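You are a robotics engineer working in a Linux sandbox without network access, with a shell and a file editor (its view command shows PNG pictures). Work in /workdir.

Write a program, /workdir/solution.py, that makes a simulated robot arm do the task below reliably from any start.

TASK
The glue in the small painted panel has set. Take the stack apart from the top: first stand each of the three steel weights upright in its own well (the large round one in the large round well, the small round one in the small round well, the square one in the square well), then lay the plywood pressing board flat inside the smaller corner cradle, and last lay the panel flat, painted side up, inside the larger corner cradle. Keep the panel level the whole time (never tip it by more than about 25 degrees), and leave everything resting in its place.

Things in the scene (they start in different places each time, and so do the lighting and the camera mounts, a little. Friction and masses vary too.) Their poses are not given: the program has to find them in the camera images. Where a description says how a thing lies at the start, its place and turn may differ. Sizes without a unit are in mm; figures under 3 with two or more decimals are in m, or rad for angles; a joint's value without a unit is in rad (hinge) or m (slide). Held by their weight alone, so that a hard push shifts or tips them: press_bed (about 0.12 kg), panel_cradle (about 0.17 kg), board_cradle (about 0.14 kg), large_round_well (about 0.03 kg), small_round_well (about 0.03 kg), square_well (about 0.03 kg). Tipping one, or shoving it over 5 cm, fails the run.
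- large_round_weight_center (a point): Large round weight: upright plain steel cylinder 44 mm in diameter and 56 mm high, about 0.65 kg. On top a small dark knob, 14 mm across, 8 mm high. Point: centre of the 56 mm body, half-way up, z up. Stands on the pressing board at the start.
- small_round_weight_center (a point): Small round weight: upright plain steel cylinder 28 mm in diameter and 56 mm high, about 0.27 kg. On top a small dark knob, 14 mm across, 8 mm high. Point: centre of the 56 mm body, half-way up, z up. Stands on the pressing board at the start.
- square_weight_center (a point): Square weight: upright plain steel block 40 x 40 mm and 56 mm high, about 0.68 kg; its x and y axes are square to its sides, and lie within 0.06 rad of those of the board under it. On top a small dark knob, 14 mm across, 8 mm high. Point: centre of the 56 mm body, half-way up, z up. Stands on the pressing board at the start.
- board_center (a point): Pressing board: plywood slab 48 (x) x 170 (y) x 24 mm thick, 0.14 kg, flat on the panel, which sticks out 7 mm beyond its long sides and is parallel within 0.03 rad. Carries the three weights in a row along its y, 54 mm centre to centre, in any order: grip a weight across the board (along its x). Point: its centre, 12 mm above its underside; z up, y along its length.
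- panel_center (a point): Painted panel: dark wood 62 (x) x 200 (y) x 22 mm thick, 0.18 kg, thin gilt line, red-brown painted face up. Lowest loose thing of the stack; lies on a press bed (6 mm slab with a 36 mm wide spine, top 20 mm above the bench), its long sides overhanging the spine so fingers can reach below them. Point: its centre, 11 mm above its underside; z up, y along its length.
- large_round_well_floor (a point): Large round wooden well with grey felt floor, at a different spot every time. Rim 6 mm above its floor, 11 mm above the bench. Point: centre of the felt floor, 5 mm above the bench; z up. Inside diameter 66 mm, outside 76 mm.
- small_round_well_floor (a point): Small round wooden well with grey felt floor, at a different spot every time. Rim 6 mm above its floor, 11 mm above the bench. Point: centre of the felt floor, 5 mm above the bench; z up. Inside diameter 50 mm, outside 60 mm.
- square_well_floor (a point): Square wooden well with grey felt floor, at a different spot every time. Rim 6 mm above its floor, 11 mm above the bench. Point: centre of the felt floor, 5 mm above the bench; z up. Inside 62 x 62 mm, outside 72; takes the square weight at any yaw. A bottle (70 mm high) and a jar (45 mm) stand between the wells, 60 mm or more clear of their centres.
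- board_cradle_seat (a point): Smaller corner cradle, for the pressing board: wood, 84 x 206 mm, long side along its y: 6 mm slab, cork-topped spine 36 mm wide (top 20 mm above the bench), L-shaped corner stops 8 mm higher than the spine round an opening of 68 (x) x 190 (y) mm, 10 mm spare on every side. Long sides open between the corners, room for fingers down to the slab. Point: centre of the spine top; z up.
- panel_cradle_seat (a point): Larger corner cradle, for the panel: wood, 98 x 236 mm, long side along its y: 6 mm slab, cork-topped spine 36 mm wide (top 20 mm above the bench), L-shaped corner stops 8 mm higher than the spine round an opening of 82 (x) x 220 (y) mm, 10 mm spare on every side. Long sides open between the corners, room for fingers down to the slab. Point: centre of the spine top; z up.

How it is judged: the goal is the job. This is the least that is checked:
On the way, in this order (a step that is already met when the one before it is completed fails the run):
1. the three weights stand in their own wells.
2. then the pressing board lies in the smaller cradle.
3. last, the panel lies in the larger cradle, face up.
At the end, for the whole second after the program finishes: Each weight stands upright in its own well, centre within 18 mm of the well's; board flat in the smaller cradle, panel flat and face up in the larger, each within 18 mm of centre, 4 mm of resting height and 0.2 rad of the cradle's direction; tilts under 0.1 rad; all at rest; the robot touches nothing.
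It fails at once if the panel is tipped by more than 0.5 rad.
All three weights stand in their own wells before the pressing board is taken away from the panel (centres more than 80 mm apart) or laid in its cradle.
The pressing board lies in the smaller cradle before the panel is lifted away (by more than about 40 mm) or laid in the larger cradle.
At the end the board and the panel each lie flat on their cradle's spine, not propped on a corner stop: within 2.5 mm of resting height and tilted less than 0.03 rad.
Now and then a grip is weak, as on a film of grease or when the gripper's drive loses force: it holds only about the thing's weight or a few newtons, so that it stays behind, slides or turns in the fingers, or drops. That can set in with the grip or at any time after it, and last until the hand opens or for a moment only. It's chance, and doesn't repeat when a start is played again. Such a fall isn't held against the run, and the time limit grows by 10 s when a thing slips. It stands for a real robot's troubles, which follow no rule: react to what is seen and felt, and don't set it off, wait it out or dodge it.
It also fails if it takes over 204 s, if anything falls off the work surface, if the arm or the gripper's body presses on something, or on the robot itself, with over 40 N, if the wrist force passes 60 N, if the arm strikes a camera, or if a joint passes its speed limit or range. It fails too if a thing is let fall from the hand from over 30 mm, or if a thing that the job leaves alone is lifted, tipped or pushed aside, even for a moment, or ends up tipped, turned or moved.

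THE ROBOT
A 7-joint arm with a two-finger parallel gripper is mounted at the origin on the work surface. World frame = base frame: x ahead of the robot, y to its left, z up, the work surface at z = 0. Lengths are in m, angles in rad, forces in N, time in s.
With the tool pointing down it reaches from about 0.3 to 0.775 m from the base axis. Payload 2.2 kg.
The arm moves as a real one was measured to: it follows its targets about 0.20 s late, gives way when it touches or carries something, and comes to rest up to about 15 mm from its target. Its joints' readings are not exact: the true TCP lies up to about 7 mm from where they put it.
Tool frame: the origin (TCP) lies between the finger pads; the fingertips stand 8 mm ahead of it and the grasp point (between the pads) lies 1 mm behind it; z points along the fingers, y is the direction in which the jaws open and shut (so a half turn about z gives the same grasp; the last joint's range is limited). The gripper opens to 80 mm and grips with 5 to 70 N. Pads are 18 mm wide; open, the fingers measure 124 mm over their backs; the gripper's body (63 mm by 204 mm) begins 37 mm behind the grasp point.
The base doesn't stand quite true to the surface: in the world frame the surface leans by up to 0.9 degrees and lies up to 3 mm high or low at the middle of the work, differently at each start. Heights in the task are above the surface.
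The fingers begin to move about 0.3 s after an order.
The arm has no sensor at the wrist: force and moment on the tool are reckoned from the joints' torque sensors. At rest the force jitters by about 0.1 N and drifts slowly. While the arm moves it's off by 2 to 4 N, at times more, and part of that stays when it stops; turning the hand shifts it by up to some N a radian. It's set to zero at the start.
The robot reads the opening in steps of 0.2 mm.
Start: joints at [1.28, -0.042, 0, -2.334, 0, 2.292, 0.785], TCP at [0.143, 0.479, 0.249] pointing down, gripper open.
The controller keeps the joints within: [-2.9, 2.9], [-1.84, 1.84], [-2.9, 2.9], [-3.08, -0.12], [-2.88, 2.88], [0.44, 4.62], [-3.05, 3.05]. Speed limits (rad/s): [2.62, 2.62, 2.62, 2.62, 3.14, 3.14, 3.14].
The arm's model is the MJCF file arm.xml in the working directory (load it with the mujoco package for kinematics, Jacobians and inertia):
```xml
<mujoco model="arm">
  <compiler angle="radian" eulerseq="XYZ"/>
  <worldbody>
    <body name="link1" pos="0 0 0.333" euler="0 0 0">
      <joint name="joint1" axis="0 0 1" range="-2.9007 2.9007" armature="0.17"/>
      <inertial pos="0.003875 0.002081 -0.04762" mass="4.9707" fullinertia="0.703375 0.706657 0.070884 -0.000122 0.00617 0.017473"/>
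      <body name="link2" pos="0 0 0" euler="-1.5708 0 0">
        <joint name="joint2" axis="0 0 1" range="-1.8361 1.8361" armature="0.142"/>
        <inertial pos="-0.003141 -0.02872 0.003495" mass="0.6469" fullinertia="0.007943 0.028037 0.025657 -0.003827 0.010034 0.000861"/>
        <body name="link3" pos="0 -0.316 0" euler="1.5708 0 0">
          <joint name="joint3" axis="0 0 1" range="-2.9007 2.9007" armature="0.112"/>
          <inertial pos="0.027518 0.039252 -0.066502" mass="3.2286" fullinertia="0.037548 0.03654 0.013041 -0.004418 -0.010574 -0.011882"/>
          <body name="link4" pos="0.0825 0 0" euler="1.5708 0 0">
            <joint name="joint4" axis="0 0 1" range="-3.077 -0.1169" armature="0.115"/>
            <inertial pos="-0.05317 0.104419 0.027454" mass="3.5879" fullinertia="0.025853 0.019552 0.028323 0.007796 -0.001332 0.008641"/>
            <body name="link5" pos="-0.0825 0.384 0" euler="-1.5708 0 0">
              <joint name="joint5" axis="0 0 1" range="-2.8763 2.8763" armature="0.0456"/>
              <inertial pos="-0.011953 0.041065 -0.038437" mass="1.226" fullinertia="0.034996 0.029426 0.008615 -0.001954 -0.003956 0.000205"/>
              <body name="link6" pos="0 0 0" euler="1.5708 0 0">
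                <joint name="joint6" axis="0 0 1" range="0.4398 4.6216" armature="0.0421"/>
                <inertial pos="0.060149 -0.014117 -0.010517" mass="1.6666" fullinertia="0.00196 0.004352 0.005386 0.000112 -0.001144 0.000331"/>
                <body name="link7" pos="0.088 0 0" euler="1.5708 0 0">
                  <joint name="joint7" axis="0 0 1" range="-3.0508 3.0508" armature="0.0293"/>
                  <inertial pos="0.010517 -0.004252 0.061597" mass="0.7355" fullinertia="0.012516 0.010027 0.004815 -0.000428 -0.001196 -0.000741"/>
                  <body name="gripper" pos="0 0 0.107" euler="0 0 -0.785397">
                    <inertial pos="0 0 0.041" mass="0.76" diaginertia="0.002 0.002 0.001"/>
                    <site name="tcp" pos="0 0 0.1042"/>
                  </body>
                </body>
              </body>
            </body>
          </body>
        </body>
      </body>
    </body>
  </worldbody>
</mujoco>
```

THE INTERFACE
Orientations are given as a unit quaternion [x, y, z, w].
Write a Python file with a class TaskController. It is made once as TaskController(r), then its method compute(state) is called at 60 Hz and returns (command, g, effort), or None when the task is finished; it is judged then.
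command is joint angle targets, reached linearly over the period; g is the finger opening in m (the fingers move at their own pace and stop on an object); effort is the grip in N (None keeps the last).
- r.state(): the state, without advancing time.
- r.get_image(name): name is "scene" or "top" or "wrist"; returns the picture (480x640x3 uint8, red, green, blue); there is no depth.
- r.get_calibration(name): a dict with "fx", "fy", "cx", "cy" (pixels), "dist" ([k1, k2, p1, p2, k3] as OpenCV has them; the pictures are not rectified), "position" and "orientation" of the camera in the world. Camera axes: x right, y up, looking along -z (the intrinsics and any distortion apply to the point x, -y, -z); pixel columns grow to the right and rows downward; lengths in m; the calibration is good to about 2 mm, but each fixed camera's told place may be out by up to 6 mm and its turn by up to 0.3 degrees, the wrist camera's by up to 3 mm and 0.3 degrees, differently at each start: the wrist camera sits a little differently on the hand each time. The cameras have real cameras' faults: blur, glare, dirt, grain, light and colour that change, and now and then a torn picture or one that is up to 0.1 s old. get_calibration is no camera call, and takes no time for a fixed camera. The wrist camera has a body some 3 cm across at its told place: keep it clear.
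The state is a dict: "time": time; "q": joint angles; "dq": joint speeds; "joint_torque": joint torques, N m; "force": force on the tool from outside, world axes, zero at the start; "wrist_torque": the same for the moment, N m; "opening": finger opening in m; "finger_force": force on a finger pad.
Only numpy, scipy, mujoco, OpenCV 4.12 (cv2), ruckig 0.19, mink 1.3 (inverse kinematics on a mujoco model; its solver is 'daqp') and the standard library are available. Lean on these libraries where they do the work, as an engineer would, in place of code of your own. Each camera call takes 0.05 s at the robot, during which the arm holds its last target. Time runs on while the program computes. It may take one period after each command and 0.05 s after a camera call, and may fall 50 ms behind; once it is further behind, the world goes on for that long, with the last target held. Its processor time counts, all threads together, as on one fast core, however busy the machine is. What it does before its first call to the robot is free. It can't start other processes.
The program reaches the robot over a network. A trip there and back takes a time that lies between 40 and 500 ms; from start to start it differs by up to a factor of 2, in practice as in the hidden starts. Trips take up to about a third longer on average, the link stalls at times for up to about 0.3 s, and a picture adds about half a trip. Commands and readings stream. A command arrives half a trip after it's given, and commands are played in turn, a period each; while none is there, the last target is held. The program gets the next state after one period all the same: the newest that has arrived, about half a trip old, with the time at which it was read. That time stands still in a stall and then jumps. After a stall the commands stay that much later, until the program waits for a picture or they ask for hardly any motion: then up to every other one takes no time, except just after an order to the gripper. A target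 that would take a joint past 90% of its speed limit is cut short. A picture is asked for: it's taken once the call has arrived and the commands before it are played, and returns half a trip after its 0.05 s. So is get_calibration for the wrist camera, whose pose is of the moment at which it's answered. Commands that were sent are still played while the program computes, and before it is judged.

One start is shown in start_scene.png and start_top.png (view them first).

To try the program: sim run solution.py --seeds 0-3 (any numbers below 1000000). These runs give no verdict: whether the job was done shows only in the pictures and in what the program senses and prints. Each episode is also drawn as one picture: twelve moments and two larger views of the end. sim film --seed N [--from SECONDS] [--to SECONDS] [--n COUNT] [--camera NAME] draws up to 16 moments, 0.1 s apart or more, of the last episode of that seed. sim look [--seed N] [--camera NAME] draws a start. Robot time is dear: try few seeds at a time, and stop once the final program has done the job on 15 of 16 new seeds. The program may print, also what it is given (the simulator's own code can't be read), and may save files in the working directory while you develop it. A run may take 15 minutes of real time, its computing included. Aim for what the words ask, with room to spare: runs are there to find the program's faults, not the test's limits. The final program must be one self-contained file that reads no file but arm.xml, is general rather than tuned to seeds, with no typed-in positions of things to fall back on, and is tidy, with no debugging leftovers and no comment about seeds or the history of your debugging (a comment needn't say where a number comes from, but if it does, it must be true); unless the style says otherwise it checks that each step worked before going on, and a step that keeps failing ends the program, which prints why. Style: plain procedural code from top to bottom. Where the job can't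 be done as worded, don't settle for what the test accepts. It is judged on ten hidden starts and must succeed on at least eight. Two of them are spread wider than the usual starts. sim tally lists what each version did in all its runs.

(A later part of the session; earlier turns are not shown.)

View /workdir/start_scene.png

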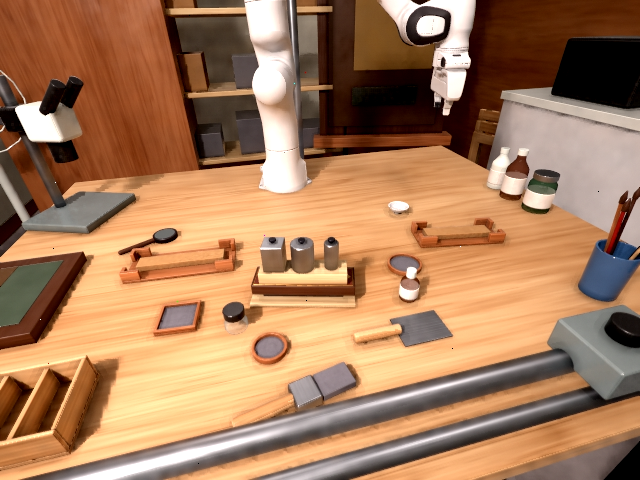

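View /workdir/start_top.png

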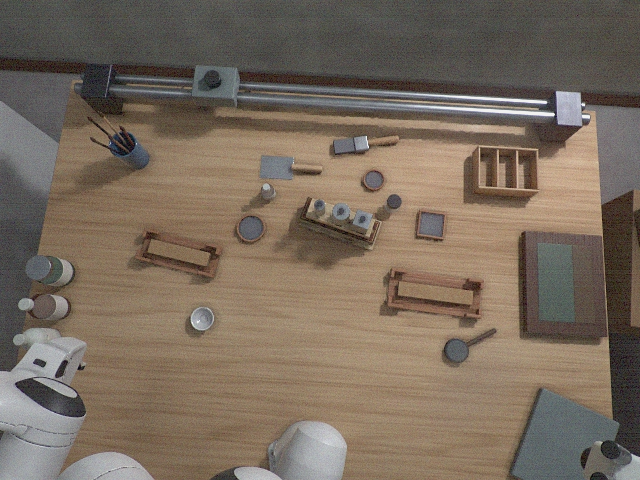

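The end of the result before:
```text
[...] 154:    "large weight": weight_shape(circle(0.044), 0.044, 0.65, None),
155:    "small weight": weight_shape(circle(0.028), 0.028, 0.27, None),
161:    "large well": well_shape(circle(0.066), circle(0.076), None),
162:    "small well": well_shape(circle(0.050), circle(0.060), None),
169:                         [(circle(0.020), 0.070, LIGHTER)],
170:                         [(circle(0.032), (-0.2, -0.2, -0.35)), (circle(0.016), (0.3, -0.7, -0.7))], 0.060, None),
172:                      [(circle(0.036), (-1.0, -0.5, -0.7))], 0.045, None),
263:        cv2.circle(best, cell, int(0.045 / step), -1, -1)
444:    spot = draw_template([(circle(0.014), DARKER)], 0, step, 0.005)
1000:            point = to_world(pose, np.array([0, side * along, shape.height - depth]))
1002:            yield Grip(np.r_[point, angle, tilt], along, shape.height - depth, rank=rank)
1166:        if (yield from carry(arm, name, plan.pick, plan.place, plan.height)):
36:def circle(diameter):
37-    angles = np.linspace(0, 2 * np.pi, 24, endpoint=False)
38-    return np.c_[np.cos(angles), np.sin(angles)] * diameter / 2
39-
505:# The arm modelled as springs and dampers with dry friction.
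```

```bash
cd /workdir && time sim run solution.py --seeds 100-103
```

```text
seed 100: ran (112.47 s, 7.12 s of it while the program computed)
  peaks (forces smoothed over 0.04 s; joint_speed as a share of its limit): {'wrist_N': 10.13, 'joint_speed': 0.54}
  printed:
     42.8 s: the small weight rests in the small well
     60.0 s: the large weight rests in the large well
     76.0 s: the square weight rests in the square well
     93.2 s: the board rests in the board cradle
    110.5 s: the panel rests in the panel cradle
    done
seed 101: ran (113.27 s, 6.79 s of it while the program computed)
  peaks (forces smoothed over 0.04 s; joint_speed as a share of its limit): {'wrist_N': 10.98, 'joint_speed': 0.6}
  printed:
     43.1 s: the large weight rests in the large well
     60.9 s: the square weight rests in the square well
     77.2 s: the small weight rests in the small well
     93.0 s: the board rests in the board cradle
    111.3 s: the panel rests in the panel cradle
    done
seed 102: ran (118.21 s, 7.12 s of it while the program computed)
  peaks (forces smoothed over 0.04 s; joint_speed as a share of its limit): {'wrist_N': 13.97, 'joint_speed': 0.58}
  printed:
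     43.1 s: the small weight rests in the small well
     62.6 s: the square weight rests in the square well
     79.9 s: the large weight rests in the large well
     96.8 s: the board rests in the board cradle
    116.0 s: the panel rests in the panel cradle
    done
seed 103: ran (128.62 s, 10.08 s of it while the program computed)
  peaks (forces smoothed over 0.04 s; joint_speed as a share of its limit): {'wrist_N': 10.37, 'joint_speed': 0.61}
  printed:
     57.9 s: the large weight rests in the large well
     76.1 s: the small weight rests in the small well
     92.1 s: the square weight rests in the square well
    109.9 s: the board rests in the board cradle
    126.6 s: the panel rests in the panel cradle
    done
seed 100 drawn, picture: /workdir/pics/film_41_100.png
seed 101 drawn, picture: /workdir/pics/film_41_101.png
seed 102 drawn, picture: /workdir/pics/film_41_102.png
seed 103 drawn, picture: /workdir/pics/film_41_103.png
4 run

real	2m5.391s
user	0m0.028s
sys	0m0.004s
```

View /workdir/pics/film_41_100.png

View /workdir/pics/film_41_101.png

View /workdir/pics/film_41_102.png

View /workdir/pics/film_41_103.png

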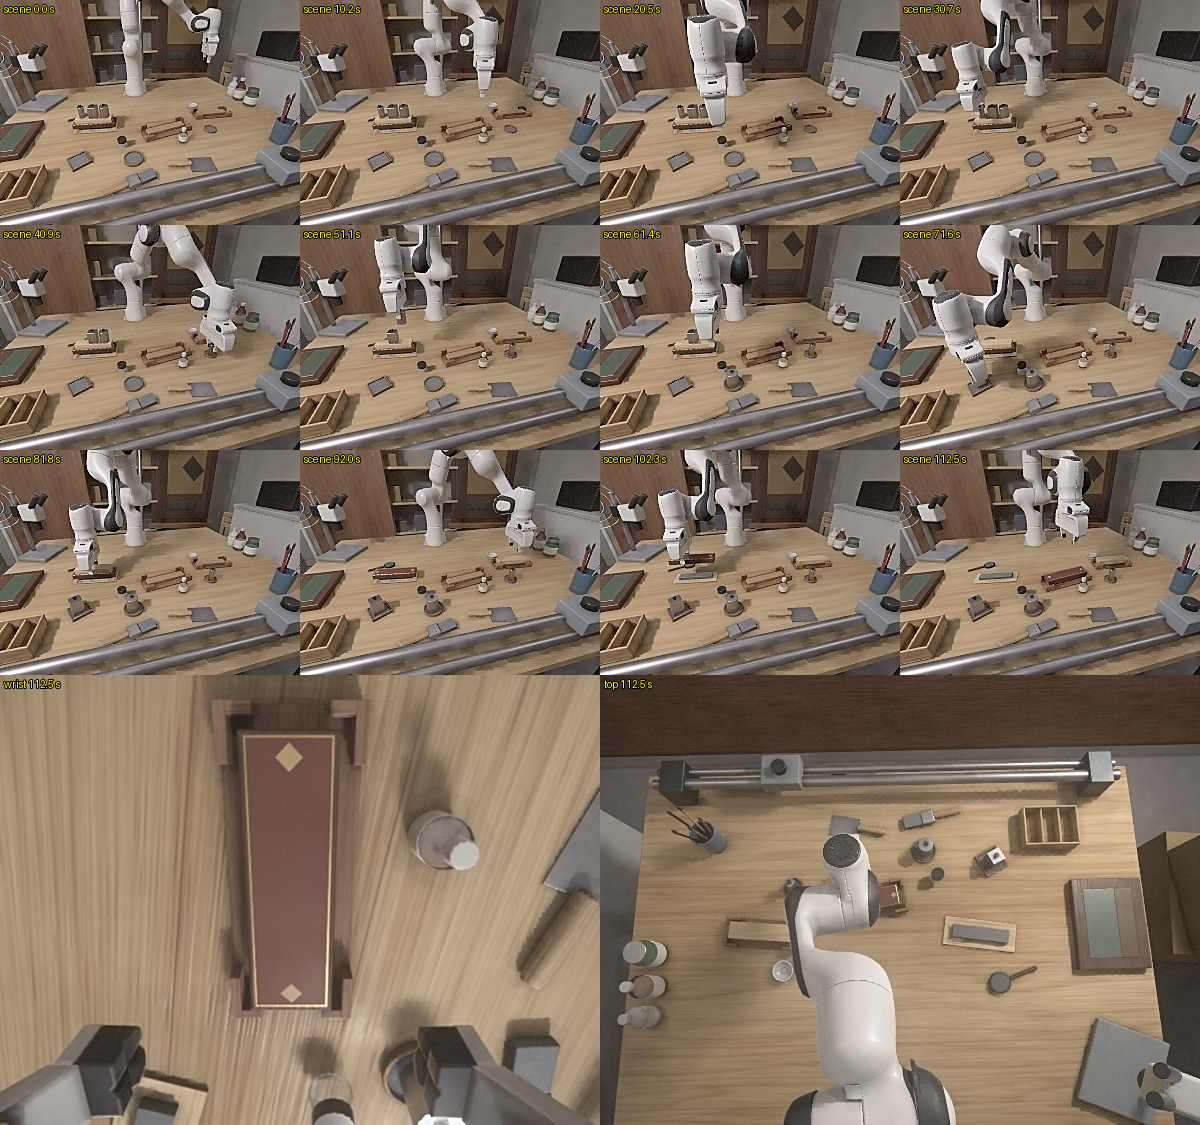

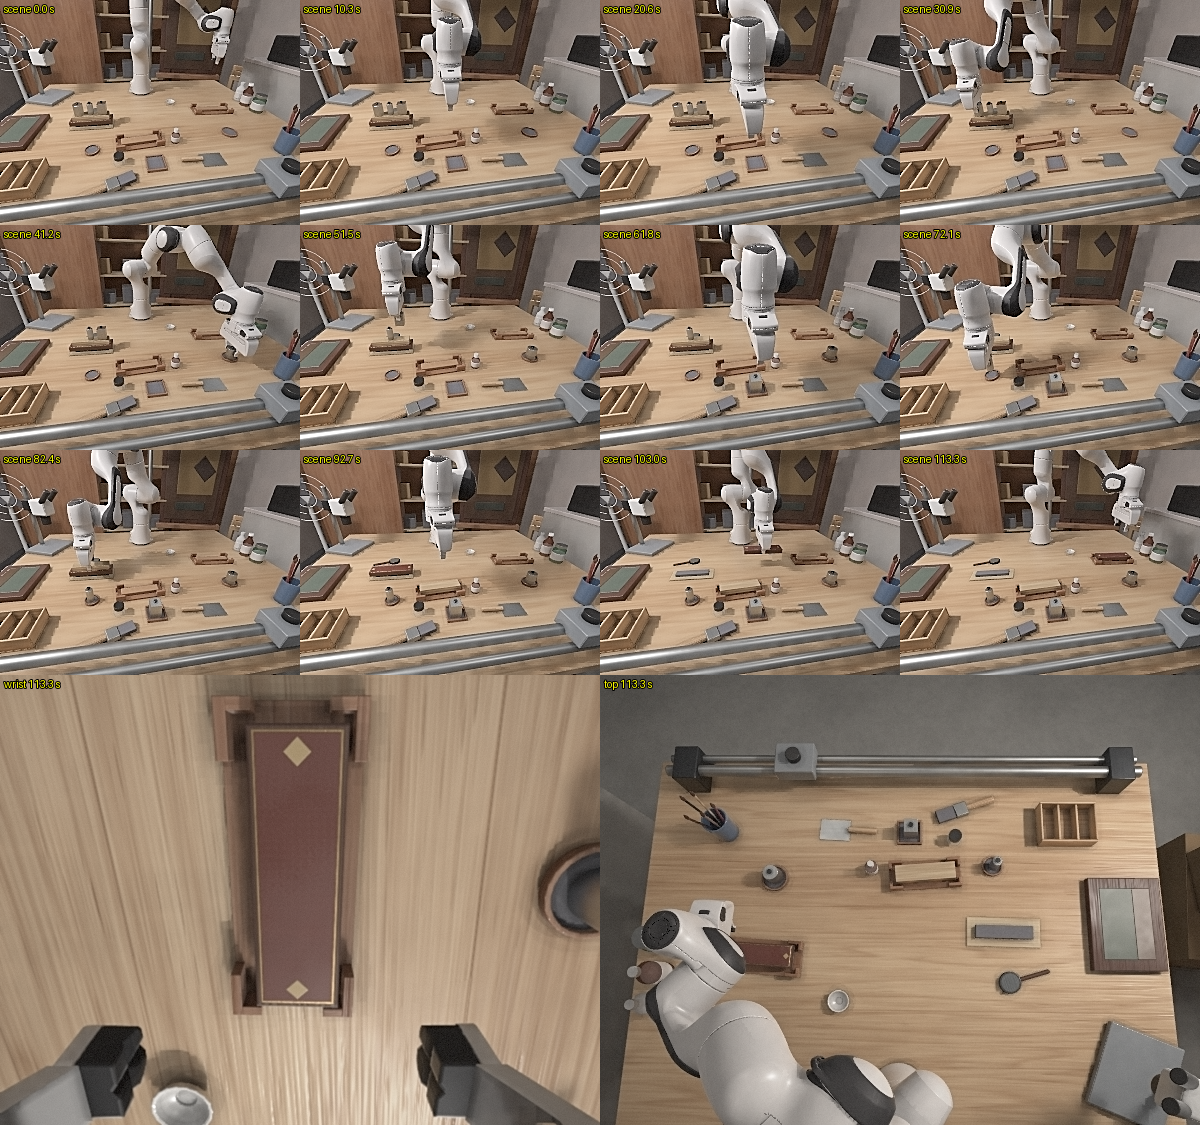

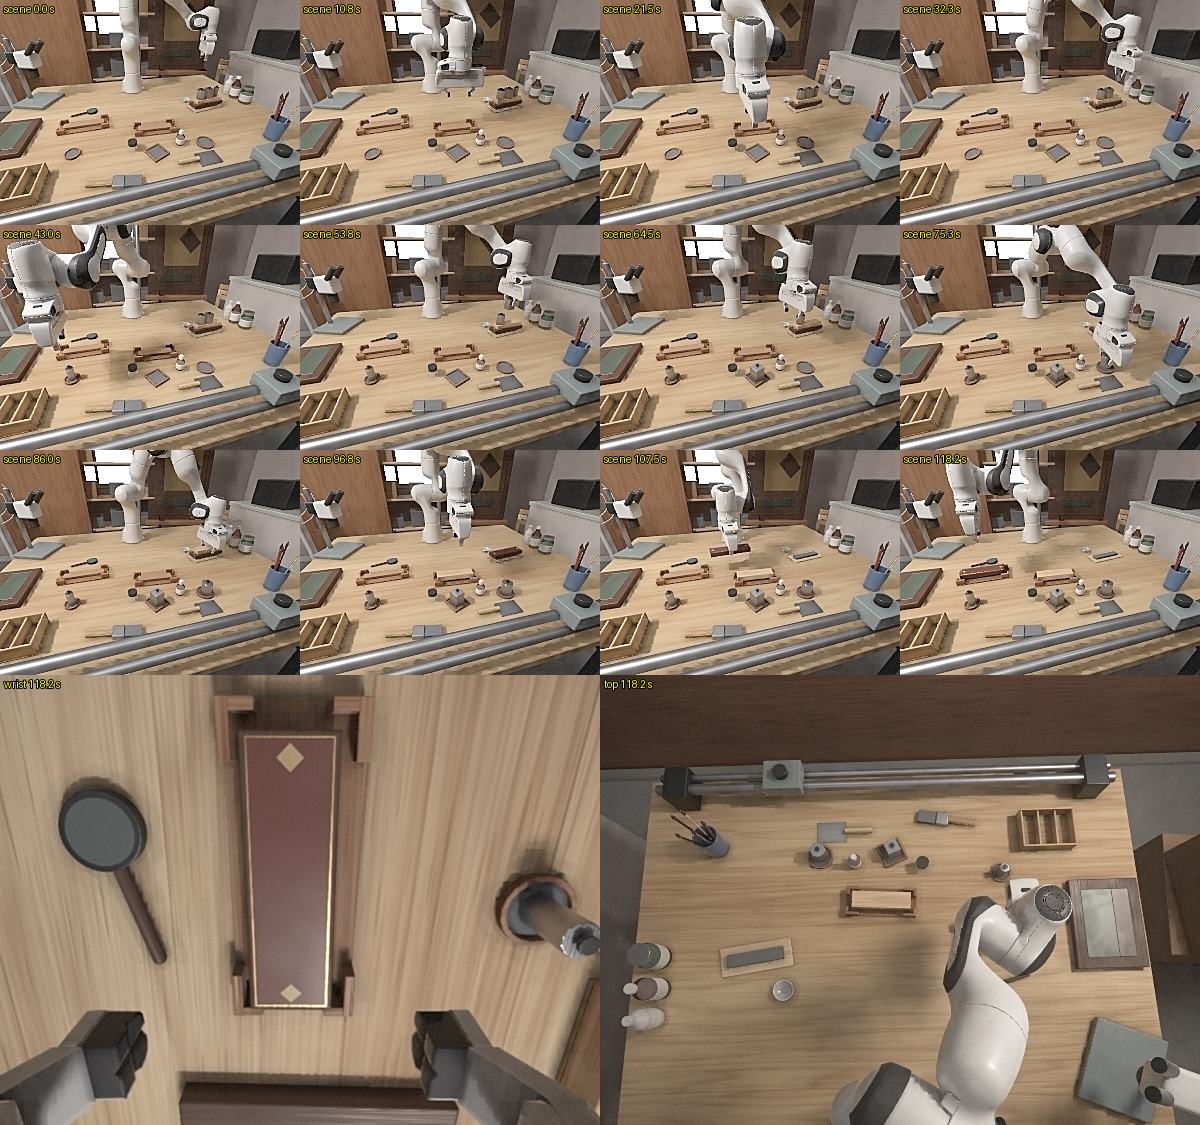

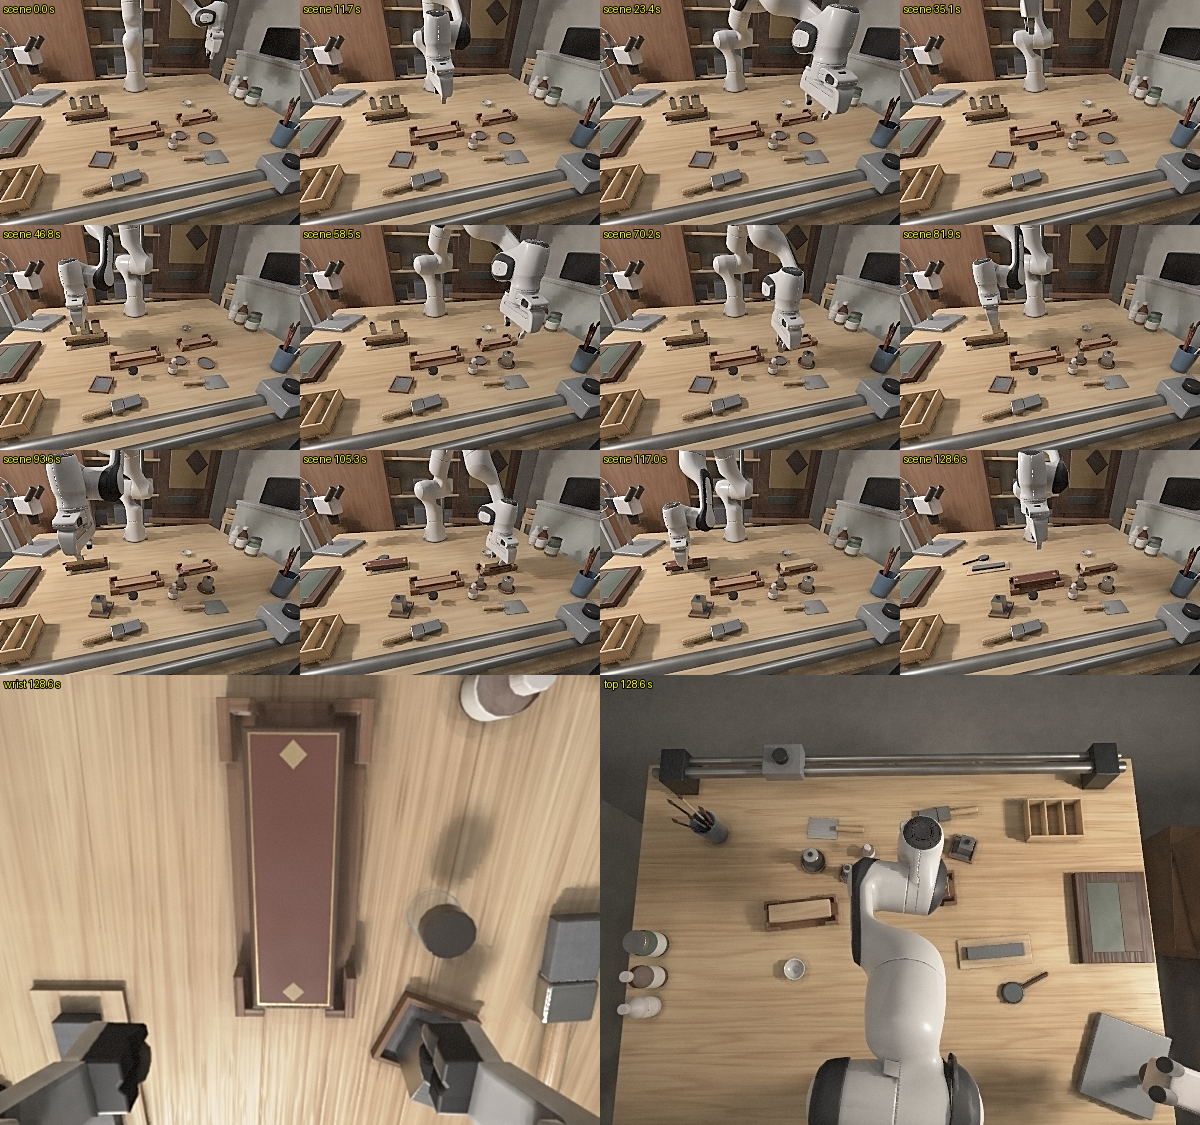

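```bash
cd /workdir && time sim run solution.py --seeds 104-107
```

```bash
cd /workdir && sim film --seed 103 --from 14 --to 46 --n 16 --camera wrist; sim look --seed 103 --camera top
```

```text
seed 104: ran (105.75 s, 6.68 s of it while the program computed)
  peaks (forces smoothed over 0.04 s; joint_speed as a share of its limit): {'wrist_N': 9.23, 'joint_speed': 0.58}
  printed:
     41.9 s: the small weight rests in the small well
     58.1 s: the square weight rests in the square well
     73.5 s: the large weight rests in the large well
     88.5 s: the board rests in the board cradle
    103.9 s: the panel rests in the panel cradle
    done
seed 105: ran (108.6 s, 7.12 s of it while the program computed)
  peaks (forces smoothed over 0.04 s; joint_speed as a share of its limit): {'wrist_N': 9.06, 'joint_speed': 0.57}
  printed:
     40.4 s: the small weight rests in the small well
     58.0 s: the large weight rests in the large well
     73.6 s: the square weight rests in the square well
     90.0 s: the board rests in the board cradle
    106.8 s: the panel rests in the panel cradle
    done
seed 106: ran (124.56 s, 7.35 s of it while the program computed)
  peaks (forces smoothed over 0.04 s; joint_speed as a share of its limit): {'wrist_N': 10.46, 'joint_speed': 0.57}
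  printed:
     51.4 s: the square weight rests in the square well
     68.0 s: the large weight rests in the large well
     82.5 s: the small weight rests in the small well
     99.5 s: the board rests in the board cradle
    poor grip on the panel: 62 mm, 32 N
    122.8 s: the panel rests in the panel cradle
    done
seed 107: ran (120.16 s, 7.32 s of it while the program computed)
  peaks (forces smoothed over 0.04 s; joint_speed as a share of its limit): {'wrist_N': 10.28, 'joint_speed': 0.6}
  printed:
     39.6 s: the small weight rests in the small well
    poor grip on the large weight: 44 mm, 28 N
     62.3 s: the large weight rests in the large well
     77.0 s: the square weight rests in the square well
     93.3 s: the board rests in the board cradle
    poor grip on the panel: 62 mm, 9 N
    118.3 s: the panel rests in the panel cradle
    done
seed 104 drawn, picture: /workdir/pics/film_45_104.png
seed 105 drawn, picture: /workdir/pics/film_45_105.png
seed 106 drawn, picture: /workdir/pics/film_45_106.png
seed 107 drawn, picture: /workdir/pics/film_45_107.png
4 run

real	2m8.928s
user	0m0.049s
sys	0m0.004s
```

```text
picture: /workdir/pics/part_1_103.png
picture: /workdir/pics/look_8.png
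```

View /workdir/pics/part_1_103.png

View /workdir/pics/look_8.png

View /workdir/pics/film_45_104.png

View /workdir/pics/film_45_105.png

View /workdir/pics/film_45_106.png

View /workdir/pics/film_45_107.png

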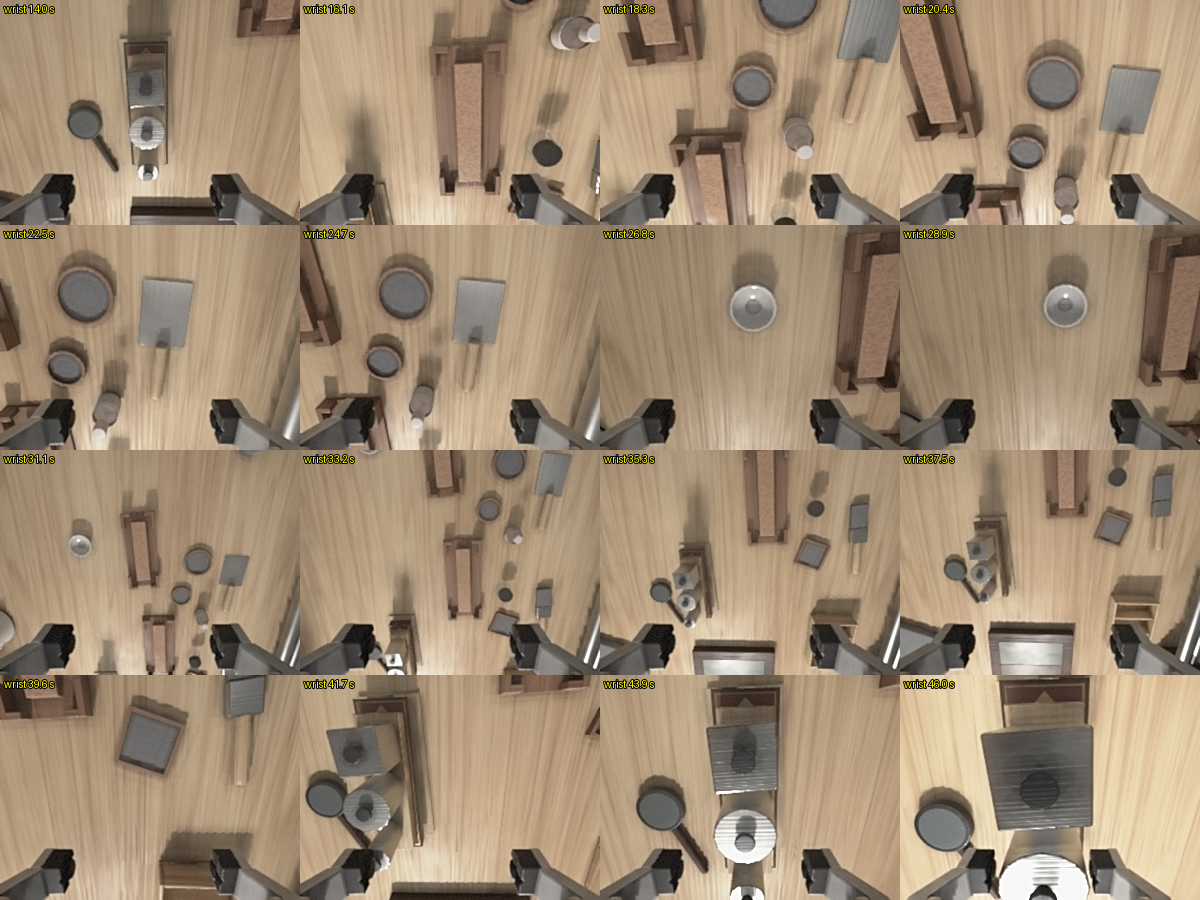

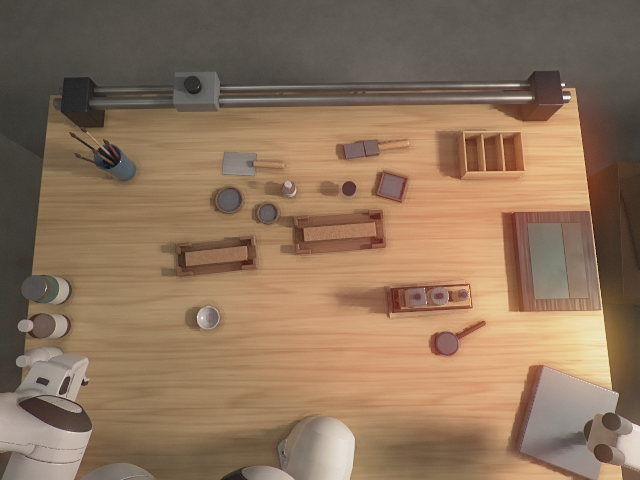

